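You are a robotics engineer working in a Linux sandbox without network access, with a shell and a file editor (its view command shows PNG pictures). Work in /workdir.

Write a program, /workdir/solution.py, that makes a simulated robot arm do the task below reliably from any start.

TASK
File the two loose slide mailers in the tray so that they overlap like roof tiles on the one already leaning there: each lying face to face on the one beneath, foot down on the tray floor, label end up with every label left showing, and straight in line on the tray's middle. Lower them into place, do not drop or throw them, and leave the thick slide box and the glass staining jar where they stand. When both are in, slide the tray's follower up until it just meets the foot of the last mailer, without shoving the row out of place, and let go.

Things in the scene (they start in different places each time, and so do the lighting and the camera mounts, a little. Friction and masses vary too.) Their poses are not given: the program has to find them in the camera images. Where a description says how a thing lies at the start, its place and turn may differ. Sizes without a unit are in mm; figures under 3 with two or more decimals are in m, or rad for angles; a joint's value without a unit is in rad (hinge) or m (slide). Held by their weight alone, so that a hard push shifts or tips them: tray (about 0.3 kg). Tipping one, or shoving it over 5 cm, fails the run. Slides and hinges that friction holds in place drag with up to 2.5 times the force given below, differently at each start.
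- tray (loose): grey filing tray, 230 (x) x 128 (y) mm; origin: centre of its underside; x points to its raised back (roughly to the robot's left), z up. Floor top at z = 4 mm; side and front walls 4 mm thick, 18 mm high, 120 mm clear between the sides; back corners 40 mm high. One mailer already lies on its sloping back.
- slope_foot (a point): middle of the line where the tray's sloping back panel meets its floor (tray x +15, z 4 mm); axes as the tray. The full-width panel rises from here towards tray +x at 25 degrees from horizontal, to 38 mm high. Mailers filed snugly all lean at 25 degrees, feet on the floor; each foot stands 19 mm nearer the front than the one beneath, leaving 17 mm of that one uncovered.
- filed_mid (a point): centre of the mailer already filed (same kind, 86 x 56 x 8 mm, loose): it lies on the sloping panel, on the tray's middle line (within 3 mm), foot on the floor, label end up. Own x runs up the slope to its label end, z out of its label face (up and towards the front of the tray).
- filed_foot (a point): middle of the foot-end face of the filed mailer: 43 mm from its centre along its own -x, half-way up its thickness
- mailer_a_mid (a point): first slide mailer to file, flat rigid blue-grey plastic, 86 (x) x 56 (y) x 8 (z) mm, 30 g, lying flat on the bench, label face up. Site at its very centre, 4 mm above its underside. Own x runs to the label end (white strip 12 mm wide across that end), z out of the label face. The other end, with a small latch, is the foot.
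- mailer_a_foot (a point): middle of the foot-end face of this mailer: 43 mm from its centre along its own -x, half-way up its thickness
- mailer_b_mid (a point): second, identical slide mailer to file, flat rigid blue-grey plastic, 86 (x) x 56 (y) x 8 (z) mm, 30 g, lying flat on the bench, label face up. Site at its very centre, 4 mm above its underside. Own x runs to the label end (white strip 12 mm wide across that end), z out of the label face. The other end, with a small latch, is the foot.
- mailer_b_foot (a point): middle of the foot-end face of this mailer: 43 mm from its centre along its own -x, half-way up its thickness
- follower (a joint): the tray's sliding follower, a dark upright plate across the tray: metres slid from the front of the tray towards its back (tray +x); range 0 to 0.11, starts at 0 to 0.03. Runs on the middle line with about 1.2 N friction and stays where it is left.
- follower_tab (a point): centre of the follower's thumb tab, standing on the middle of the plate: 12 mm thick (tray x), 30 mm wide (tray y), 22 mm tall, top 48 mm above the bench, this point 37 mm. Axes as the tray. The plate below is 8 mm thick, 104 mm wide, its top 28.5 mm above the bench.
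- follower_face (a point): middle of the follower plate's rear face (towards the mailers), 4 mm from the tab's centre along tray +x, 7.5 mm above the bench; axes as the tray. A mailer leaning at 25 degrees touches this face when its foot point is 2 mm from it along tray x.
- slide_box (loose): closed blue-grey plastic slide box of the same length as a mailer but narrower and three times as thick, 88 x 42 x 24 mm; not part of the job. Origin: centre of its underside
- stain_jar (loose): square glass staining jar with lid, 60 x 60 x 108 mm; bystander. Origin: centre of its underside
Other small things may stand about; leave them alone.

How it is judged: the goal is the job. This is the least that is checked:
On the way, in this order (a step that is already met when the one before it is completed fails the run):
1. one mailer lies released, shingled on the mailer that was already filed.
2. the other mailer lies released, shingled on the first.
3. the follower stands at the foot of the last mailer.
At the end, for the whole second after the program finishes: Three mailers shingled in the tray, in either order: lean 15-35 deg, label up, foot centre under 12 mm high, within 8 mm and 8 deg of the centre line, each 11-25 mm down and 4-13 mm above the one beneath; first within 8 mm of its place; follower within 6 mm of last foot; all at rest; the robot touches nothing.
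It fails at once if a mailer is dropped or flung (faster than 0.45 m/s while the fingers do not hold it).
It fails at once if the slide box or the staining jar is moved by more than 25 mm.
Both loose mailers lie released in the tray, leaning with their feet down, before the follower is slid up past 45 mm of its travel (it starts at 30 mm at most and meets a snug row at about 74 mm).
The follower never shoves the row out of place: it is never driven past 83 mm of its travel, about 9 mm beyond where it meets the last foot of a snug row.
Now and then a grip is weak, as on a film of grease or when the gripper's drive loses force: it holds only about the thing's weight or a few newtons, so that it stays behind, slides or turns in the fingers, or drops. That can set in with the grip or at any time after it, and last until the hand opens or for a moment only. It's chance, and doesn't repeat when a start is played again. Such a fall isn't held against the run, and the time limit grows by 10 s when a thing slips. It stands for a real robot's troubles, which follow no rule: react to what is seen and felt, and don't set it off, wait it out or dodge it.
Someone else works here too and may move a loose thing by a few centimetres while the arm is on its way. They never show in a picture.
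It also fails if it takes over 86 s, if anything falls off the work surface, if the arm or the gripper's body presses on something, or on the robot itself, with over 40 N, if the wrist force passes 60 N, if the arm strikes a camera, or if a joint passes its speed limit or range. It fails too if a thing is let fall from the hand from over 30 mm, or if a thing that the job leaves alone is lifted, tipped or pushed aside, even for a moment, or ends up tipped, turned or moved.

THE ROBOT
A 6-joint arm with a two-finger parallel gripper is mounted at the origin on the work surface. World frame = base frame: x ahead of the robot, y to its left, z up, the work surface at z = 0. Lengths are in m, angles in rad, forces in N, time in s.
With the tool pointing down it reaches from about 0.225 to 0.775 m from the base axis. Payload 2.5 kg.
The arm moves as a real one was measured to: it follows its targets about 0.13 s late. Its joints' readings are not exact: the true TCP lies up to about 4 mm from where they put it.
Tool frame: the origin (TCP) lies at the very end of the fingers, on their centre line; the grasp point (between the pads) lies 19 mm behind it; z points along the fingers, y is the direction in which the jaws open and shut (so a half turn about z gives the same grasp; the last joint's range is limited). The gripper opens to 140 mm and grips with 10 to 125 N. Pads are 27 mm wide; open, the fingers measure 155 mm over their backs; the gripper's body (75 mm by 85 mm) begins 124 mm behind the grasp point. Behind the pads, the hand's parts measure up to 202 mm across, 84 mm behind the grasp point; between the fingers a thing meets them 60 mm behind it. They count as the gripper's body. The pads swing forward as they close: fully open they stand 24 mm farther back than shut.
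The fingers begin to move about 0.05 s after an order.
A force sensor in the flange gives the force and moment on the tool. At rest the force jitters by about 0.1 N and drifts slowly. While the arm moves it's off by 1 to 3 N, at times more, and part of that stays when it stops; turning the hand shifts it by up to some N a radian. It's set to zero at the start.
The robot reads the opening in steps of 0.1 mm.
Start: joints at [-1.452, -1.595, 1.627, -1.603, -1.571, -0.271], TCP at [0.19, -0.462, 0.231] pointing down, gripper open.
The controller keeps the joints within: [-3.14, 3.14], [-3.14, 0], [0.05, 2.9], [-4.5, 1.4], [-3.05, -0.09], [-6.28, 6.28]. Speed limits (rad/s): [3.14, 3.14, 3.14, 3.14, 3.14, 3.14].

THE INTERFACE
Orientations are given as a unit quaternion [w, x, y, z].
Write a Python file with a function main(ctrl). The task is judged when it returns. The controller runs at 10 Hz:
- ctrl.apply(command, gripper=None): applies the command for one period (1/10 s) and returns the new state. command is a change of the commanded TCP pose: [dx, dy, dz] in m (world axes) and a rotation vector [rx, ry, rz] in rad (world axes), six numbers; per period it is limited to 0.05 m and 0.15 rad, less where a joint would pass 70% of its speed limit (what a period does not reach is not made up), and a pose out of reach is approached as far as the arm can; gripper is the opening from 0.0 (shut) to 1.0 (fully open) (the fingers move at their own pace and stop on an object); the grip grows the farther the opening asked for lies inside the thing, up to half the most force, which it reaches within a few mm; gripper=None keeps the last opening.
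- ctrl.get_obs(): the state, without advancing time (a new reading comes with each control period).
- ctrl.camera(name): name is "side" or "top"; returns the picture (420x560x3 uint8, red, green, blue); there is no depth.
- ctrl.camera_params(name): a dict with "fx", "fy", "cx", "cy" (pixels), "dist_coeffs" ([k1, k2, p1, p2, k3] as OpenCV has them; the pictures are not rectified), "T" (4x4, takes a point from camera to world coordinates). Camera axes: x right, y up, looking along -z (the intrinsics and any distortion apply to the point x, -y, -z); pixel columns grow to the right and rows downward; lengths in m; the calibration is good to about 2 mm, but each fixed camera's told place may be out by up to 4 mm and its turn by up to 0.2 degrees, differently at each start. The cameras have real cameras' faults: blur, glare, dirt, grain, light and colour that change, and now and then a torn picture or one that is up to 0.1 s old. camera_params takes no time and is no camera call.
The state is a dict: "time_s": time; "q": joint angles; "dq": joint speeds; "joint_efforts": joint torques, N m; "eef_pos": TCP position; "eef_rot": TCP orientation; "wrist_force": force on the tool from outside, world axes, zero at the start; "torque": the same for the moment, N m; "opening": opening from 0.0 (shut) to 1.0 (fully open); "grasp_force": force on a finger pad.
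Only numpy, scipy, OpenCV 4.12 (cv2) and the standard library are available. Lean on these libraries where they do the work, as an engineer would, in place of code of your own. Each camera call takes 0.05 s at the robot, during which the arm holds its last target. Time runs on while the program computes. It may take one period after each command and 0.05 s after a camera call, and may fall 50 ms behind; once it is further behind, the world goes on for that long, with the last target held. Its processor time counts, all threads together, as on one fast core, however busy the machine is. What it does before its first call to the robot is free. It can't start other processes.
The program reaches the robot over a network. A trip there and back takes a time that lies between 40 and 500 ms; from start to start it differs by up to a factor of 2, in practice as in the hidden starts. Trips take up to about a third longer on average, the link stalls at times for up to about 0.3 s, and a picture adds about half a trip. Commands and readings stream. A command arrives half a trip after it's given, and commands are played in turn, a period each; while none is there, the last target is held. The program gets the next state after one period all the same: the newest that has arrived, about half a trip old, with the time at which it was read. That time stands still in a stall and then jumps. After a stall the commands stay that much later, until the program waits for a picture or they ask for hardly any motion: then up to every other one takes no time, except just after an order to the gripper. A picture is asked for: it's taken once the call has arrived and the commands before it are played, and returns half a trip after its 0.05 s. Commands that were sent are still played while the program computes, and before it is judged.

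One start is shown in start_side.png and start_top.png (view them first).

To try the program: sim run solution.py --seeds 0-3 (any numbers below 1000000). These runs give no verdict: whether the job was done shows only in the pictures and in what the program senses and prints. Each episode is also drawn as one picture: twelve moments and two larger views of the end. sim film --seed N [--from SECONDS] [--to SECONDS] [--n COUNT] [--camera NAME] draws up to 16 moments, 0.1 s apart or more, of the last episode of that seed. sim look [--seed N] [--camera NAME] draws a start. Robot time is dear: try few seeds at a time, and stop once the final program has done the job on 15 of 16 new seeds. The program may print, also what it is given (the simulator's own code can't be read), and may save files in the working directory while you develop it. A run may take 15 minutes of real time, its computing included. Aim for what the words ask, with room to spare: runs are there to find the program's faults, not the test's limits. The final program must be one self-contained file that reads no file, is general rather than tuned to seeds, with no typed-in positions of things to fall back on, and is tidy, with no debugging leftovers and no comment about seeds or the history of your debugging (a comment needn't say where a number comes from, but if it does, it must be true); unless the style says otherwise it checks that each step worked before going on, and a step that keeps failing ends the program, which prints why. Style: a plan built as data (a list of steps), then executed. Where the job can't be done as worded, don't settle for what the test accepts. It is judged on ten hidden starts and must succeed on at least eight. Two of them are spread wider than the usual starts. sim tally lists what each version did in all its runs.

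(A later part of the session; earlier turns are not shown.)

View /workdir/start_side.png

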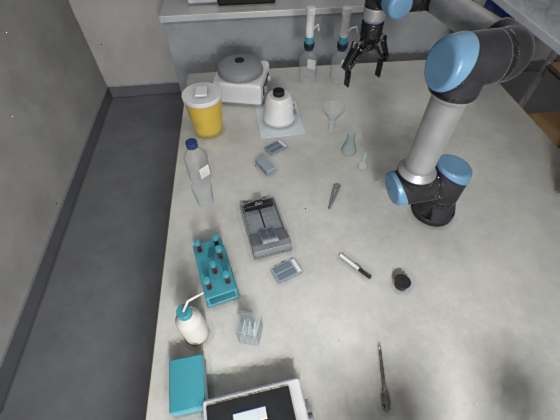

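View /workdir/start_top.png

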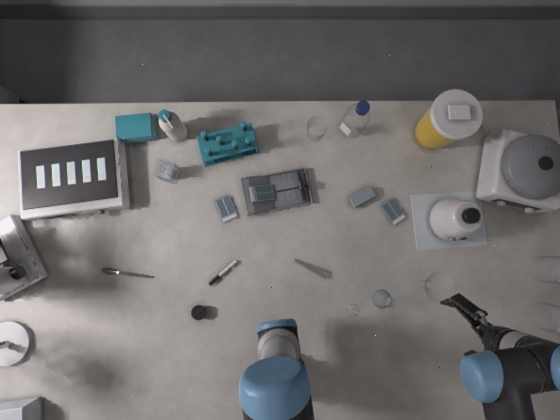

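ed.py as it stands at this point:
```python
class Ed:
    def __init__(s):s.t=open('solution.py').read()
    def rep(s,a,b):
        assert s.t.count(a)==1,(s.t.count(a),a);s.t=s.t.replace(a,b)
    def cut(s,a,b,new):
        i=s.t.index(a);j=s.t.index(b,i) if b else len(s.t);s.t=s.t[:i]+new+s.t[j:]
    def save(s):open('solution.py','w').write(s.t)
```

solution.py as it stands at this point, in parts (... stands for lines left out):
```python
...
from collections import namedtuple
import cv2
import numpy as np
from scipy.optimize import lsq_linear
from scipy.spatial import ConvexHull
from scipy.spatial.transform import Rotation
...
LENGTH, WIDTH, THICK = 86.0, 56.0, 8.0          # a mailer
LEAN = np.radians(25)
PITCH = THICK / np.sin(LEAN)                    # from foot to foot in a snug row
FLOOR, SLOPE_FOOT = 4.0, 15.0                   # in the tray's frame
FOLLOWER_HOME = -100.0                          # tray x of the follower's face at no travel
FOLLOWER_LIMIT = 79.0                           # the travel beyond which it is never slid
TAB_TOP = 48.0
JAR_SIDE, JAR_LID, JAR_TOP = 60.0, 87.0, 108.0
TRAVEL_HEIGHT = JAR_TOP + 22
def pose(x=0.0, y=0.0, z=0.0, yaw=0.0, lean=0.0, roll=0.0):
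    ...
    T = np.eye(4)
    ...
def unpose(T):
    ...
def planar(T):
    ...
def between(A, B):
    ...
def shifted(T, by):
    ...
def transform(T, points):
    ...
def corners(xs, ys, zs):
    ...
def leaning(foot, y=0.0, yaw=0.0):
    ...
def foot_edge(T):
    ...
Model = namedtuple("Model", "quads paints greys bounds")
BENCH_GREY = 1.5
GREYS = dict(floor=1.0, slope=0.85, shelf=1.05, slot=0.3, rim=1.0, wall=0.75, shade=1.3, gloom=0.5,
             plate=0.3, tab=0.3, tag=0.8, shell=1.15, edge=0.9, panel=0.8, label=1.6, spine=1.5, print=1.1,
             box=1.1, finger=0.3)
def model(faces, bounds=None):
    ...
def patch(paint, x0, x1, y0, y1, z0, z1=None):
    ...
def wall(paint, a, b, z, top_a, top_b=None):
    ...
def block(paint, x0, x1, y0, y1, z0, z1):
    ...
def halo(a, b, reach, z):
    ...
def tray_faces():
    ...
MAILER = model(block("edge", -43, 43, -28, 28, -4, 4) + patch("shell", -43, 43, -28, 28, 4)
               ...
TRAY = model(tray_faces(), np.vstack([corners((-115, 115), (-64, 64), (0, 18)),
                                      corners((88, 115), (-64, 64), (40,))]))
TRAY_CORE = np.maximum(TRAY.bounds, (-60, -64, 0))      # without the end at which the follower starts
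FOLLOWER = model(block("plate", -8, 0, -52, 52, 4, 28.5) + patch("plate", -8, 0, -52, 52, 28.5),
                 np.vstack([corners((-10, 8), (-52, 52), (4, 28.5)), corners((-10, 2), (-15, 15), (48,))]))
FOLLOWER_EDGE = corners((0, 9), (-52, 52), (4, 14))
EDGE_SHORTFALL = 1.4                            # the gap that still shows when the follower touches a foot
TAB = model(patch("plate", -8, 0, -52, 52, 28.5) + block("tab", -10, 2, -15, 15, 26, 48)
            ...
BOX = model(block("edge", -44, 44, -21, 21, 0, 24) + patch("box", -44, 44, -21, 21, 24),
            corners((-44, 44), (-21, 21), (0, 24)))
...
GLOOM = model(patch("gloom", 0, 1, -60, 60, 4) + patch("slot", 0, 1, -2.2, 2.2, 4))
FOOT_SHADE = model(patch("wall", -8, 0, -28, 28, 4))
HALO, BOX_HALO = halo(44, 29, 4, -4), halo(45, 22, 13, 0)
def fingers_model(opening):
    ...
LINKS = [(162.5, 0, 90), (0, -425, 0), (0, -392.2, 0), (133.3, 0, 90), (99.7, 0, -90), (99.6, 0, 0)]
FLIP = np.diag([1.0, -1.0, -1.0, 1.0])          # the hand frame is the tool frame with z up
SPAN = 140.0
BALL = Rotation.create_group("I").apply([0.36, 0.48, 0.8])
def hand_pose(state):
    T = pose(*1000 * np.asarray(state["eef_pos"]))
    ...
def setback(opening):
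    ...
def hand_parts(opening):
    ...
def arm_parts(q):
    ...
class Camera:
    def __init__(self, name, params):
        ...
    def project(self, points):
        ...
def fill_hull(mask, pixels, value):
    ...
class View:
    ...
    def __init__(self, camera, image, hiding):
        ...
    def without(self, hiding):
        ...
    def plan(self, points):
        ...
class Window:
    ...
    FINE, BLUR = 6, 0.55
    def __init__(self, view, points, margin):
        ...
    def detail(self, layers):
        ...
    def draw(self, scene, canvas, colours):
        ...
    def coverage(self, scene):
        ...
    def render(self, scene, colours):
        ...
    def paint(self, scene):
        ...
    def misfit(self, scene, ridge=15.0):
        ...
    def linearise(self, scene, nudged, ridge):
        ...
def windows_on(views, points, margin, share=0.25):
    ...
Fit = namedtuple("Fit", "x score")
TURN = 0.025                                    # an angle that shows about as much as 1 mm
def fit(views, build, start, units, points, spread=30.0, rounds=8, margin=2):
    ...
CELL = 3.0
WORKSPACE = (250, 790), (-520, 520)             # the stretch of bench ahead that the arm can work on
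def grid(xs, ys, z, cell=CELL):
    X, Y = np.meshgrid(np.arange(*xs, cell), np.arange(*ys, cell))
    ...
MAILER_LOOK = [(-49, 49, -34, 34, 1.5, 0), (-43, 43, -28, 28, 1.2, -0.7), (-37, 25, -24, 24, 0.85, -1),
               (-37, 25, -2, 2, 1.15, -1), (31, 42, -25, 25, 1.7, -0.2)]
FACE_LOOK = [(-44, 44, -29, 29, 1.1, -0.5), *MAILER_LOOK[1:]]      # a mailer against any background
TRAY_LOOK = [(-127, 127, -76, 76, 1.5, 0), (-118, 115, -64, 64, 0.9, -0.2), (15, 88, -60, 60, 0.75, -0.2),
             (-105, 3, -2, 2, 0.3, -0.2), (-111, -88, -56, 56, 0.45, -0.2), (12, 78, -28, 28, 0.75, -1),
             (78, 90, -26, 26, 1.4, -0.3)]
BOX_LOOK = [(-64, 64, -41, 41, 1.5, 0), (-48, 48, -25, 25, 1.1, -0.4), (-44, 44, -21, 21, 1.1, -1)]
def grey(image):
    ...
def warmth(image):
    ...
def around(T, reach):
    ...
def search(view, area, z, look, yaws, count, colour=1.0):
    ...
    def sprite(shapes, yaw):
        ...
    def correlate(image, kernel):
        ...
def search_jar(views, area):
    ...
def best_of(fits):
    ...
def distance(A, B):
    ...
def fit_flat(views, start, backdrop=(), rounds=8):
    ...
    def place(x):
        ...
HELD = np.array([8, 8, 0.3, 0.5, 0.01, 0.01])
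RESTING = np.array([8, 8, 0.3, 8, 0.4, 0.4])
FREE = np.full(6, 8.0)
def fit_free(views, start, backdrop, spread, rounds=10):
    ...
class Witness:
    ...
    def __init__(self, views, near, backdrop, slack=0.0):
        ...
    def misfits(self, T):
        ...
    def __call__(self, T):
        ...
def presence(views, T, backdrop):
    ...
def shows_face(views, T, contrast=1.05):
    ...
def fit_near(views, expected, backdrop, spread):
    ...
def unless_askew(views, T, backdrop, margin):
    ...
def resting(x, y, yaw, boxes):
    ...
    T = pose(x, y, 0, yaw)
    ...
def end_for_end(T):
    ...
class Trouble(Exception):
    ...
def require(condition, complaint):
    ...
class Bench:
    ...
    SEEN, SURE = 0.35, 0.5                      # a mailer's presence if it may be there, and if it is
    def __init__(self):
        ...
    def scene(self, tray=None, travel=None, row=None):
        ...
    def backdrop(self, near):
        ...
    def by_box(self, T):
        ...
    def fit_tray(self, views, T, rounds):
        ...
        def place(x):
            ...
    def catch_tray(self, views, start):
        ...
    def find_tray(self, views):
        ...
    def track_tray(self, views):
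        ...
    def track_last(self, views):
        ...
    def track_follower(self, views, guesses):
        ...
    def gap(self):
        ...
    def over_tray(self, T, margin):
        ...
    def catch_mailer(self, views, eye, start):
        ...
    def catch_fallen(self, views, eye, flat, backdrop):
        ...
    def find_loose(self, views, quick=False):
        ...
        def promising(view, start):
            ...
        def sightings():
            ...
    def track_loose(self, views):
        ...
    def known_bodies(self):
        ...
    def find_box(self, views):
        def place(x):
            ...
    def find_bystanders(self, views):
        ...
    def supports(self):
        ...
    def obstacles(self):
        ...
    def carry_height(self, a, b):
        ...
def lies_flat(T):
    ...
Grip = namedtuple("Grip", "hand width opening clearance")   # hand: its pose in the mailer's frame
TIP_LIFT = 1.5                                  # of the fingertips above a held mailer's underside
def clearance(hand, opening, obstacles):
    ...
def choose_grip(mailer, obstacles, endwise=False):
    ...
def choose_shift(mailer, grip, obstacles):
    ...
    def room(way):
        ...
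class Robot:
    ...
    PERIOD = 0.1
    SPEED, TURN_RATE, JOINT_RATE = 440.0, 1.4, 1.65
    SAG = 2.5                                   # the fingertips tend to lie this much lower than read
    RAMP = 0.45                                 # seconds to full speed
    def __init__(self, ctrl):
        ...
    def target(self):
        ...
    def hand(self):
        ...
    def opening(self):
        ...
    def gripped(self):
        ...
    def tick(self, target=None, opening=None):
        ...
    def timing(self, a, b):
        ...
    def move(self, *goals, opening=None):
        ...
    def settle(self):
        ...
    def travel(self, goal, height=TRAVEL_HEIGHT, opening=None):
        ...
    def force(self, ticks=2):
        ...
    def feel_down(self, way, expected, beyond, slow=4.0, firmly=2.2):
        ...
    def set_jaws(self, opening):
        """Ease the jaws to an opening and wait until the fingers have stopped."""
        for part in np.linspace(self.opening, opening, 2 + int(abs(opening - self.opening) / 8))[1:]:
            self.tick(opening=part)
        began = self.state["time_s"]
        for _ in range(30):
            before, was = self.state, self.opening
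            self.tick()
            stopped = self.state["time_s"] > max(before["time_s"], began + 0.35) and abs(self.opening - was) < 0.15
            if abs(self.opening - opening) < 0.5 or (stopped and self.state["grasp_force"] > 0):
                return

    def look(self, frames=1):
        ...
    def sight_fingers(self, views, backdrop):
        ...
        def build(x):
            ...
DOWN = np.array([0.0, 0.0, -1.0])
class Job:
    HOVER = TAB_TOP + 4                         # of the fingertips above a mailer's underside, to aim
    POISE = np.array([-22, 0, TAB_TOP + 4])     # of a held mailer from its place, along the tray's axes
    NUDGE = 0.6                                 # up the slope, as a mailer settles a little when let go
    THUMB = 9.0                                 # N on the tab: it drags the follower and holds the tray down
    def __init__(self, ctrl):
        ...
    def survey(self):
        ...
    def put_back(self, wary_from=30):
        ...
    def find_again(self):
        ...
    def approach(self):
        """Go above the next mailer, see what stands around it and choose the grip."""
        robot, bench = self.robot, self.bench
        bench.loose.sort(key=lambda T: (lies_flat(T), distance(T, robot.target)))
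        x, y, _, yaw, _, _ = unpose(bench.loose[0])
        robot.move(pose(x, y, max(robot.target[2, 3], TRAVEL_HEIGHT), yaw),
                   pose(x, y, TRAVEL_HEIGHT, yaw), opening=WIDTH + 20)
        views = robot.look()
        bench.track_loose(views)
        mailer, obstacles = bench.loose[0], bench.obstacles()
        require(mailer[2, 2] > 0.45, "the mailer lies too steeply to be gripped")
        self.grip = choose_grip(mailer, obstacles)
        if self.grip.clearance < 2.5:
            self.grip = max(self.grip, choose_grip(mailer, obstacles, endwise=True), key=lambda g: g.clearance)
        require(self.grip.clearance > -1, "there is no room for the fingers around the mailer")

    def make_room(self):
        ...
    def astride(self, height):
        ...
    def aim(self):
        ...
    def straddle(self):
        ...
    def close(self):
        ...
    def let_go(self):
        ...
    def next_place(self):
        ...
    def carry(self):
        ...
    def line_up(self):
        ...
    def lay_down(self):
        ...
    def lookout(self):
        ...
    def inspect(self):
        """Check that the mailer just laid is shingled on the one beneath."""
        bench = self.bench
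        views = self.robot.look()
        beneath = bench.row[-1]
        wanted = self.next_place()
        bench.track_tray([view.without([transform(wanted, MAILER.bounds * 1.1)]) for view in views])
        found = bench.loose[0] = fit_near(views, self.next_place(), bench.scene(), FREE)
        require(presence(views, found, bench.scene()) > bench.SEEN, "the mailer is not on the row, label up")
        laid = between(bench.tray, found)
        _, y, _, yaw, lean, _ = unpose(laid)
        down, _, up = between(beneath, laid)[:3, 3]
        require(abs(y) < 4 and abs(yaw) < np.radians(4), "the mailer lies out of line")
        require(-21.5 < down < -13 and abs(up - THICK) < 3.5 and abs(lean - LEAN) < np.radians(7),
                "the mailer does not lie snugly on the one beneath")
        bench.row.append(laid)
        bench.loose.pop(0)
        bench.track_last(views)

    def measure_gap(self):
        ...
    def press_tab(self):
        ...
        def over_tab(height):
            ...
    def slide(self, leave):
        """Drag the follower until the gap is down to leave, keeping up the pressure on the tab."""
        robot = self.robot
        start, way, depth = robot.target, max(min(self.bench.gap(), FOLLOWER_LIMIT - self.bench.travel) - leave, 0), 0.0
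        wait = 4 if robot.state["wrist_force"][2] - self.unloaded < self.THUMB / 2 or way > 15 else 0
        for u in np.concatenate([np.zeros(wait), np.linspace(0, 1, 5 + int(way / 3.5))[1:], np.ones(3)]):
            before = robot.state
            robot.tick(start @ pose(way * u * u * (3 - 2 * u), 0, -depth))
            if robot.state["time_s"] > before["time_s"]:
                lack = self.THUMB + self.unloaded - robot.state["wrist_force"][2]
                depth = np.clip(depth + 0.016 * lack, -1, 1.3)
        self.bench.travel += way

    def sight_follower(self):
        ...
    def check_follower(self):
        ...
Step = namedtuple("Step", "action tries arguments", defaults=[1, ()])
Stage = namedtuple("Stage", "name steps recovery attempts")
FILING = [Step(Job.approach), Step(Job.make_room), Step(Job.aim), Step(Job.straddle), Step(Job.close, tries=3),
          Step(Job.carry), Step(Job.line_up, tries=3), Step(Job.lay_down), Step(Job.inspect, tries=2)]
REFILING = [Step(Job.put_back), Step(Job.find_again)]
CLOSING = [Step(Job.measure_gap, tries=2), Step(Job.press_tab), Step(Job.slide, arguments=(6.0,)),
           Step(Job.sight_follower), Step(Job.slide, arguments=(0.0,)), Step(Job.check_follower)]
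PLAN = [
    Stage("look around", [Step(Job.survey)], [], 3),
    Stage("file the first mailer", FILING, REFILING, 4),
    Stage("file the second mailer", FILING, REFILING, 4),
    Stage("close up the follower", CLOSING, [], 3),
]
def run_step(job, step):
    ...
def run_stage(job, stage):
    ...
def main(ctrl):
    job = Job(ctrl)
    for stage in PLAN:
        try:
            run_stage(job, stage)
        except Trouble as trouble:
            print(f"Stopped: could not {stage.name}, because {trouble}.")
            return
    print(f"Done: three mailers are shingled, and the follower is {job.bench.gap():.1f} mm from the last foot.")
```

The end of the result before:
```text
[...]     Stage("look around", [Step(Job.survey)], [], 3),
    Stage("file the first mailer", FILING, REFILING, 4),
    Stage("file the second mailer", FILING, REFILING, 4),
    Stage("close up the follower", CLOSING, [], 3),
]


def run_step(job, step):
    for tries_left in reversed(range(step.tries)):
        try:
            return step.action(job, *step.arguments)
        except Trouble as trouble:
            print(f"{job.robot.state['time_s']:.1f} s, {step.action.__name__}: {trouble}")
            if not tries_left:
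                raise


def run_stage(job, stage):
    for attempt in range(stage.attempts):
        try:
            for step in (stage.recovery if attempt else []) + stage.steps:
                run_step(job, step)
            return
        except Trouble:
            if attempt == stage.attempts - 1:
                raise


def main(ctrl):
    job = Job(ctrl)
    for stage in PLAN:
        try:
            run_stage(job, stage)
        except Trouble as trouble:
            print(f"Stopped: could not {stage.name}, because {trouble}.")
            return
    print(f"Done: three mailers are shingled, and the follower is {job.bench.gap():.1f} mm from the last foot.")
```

```bash
cd /workdir; python3 - <<'E'
from ed import *
e=Ed()
e.rep('''        for part in np.linspace(self.opening''','''        closing = opening < self.gripped
        for part in np.linspace(self.opening''')
e.rep('(stopped and self.state','(closing and stopped and self.state')
e.rep('''        require(presence(views, found, bench.scene()) > bench.SEEN, "the mailer is not on the row, label up")
''','''        require(presence(views, found, bench.scene()) > bench.SEEN, "the mailer is not on the row, label up")
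        witness = Witness(views, found, bench.scene(), 12)
        require(witness(found) > witness(end_for_end(found)), "the mailer lies with its label at the foot")
''')
e.rep('''        start, way, depth = robot.target, max(min(self.bench.gap(), FOLLOWER_LIMIT - self.bench.travel) - leave, 0), 0.0
''','''        way = max(min(self.bench.gap(), FOLLOWER_LIMIT - self.bench.travel) - leave, 0)
        start, depth = robot.target, 0.0
''')
e.rep('Go above the next mailer, see what stands around it and choose the grip.','Go above the next mailer, see where it lies by now and choose the grip.')
e.cut('    print(f"Done',None,'''    feet = np.array([foot_edge(T) for T in job.bench.row])
    first, second = -np.diff(feet[:, 0])
    print(f"Done: the feet stand {first:.1f} and {second:.1f} mm apart, within {np.abs(feet[:, 1]).max():.1f} mm "
          f"of the middle line; the gap at the follower is {job.bench.gap():.1f} mm.")
''')
e.save()
E
sim run solution.py --seeds 2000-2007 | tee f1.log | grep -v printed | sed 's/(forces.*limit)//'
cat > ends.py <<'E'
import sys,re,cv2,numpy as np,vis
ims=[]
for s,f in re.findall(r'seed (\d+) drawn, picture: (\S+)',open(sys.argv[1]).read()):
    a=cv2.imread(f)[675:]
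    c=cv2.resize(a[135:285,150:370],None,fx=3,fy=3,interpolation=cv2.INTER_CUBIC);cv2.putText(c,s,(5,440),0,.7,(0,0,255),2);ims.append(c)
cv2.imwrite('z1.png',vis.tile(ims,3))
E
python3 ends.py f1.log
```

View /workdir/z1.png

```text
seed 2000: ran (47.63 s, 1.97 s of it while the program computed)
  peaks : {'wrist_N': 18.49, 'joint_speed': 0.61}; upsets: ['mailer_a was moved 18 mm at 12.2 s']
    Done: the feet stand 18.9 and 19.4 mm apart, within 1.2 mm of the middle line; the gap at the follower is 1.2 mm.
seed 2001: ran (58.4 s, 15.73 s of it while the program computed)
  peaks : {'wrist_N': 10.52, 'joint_speed': 0.54}
    21.9 s, approach: the mailer is not where it was
    33.9 s, approach: the mailer is not where it was
    45.5 s, approach: the mailer is not where it was
    57.0 s, approach: the mailer is not where it was
    Stopped: could not file the second mailer, because the mailer is not where it was.
seed 2002: ran (43.39 s, 1.75 s of it while the program computed)
  peaks : {'wrist_N': 11.03, 'joint_speed': 0.52}
    Done: the feet stand 18.6 and 19.0 mm apart, within 2.1 mm of the middle line; the gap at the follower is -0.2 mm.
seed 2003: ran (48.26 s, 2.32 s of it while the program computed)
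  peaks : {'wrist_N': 16.6, 'joint_speed': 0.62}
    Done: the feet stand 19.5 and 19.4 mm apart, within 1.4 mm of the middle line; the gap at the follower is 0.6 mm.
seed 2004: ran (43.72 s, 2.1 s of it while the program computed)
  peaks : {'wrist_N': 16.94, 'joint_speed': 0.59}; upsets: ['mailer_a was moved 35 mm at 12.4 s']
    Done: the feet stand 18.9 and 19.0 mm apart, within 1.8 mm of the middle line; the gap at the follower is 0.9 mm.
seed 2005: ran (43.1 s, 2.45 s of it while the program computed)
  peaks : {'wrist_N': 14.55, 'joint_speed': 0.38}; upsets: ['mailer_a was moved 27 mm at 3.2 s']
    Done: the feet stand 18.6 and 19.3 mm apart, within 0.8 mm of the middle line; the gap at the follower is 0.9 mm.
seed 2006: ran (46.23 s, 1.82 s of it while the program computed)
  peaks : {'wrist_N': 19.73, 'joint_speed': 0.64}; upsets: ['mailer_a was moved 24 mm at 13.3 s']
    27.1 s, close: no firm grip (56.0 mm, 1 N)
    Done: the feet stand 19.3 and 19.7 mm apart, within 2.6 mm of the middle line; the gap at the follower is 0.8 mm.
seed 2007: ran (54.27 s, 3.27 s of it while the program computed)
  peaks : {'wrist_N': 17.85, 'joint_speed': 0.52}; upsets: ['mailer_a was moved 34 mm at 19.4 s']
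    20.7 s, approach: the mailer is not where it was
    Done: the feet stand 17.9 and 18.8 mm apart, within 0.4 mm of the middle line; the gap at the follower is 0.8 mm.
seed 2000 drawn, picture: /workdir/pics/film_61_2000.png
seed 2001 drawn, picture: /workdir/pics/film_61_2001.png
seed 2002 drawn, picture: /workdir/pics/film_61_2002.png
seed 2003 drawn, picture: /workdir/pics/film_61_2003.png
seed 2004 drawn, picture: /workdir/pics/film_61_2004.png
seed 2005 drawn, picture: /workdir/pics/film_61_2005.png
seed 2006 drawn, picture: /workdir/pics/film_61_2006.png
seed 2007 drawn, picture: /workdir/pics/film_61_2007.png
8 run
```

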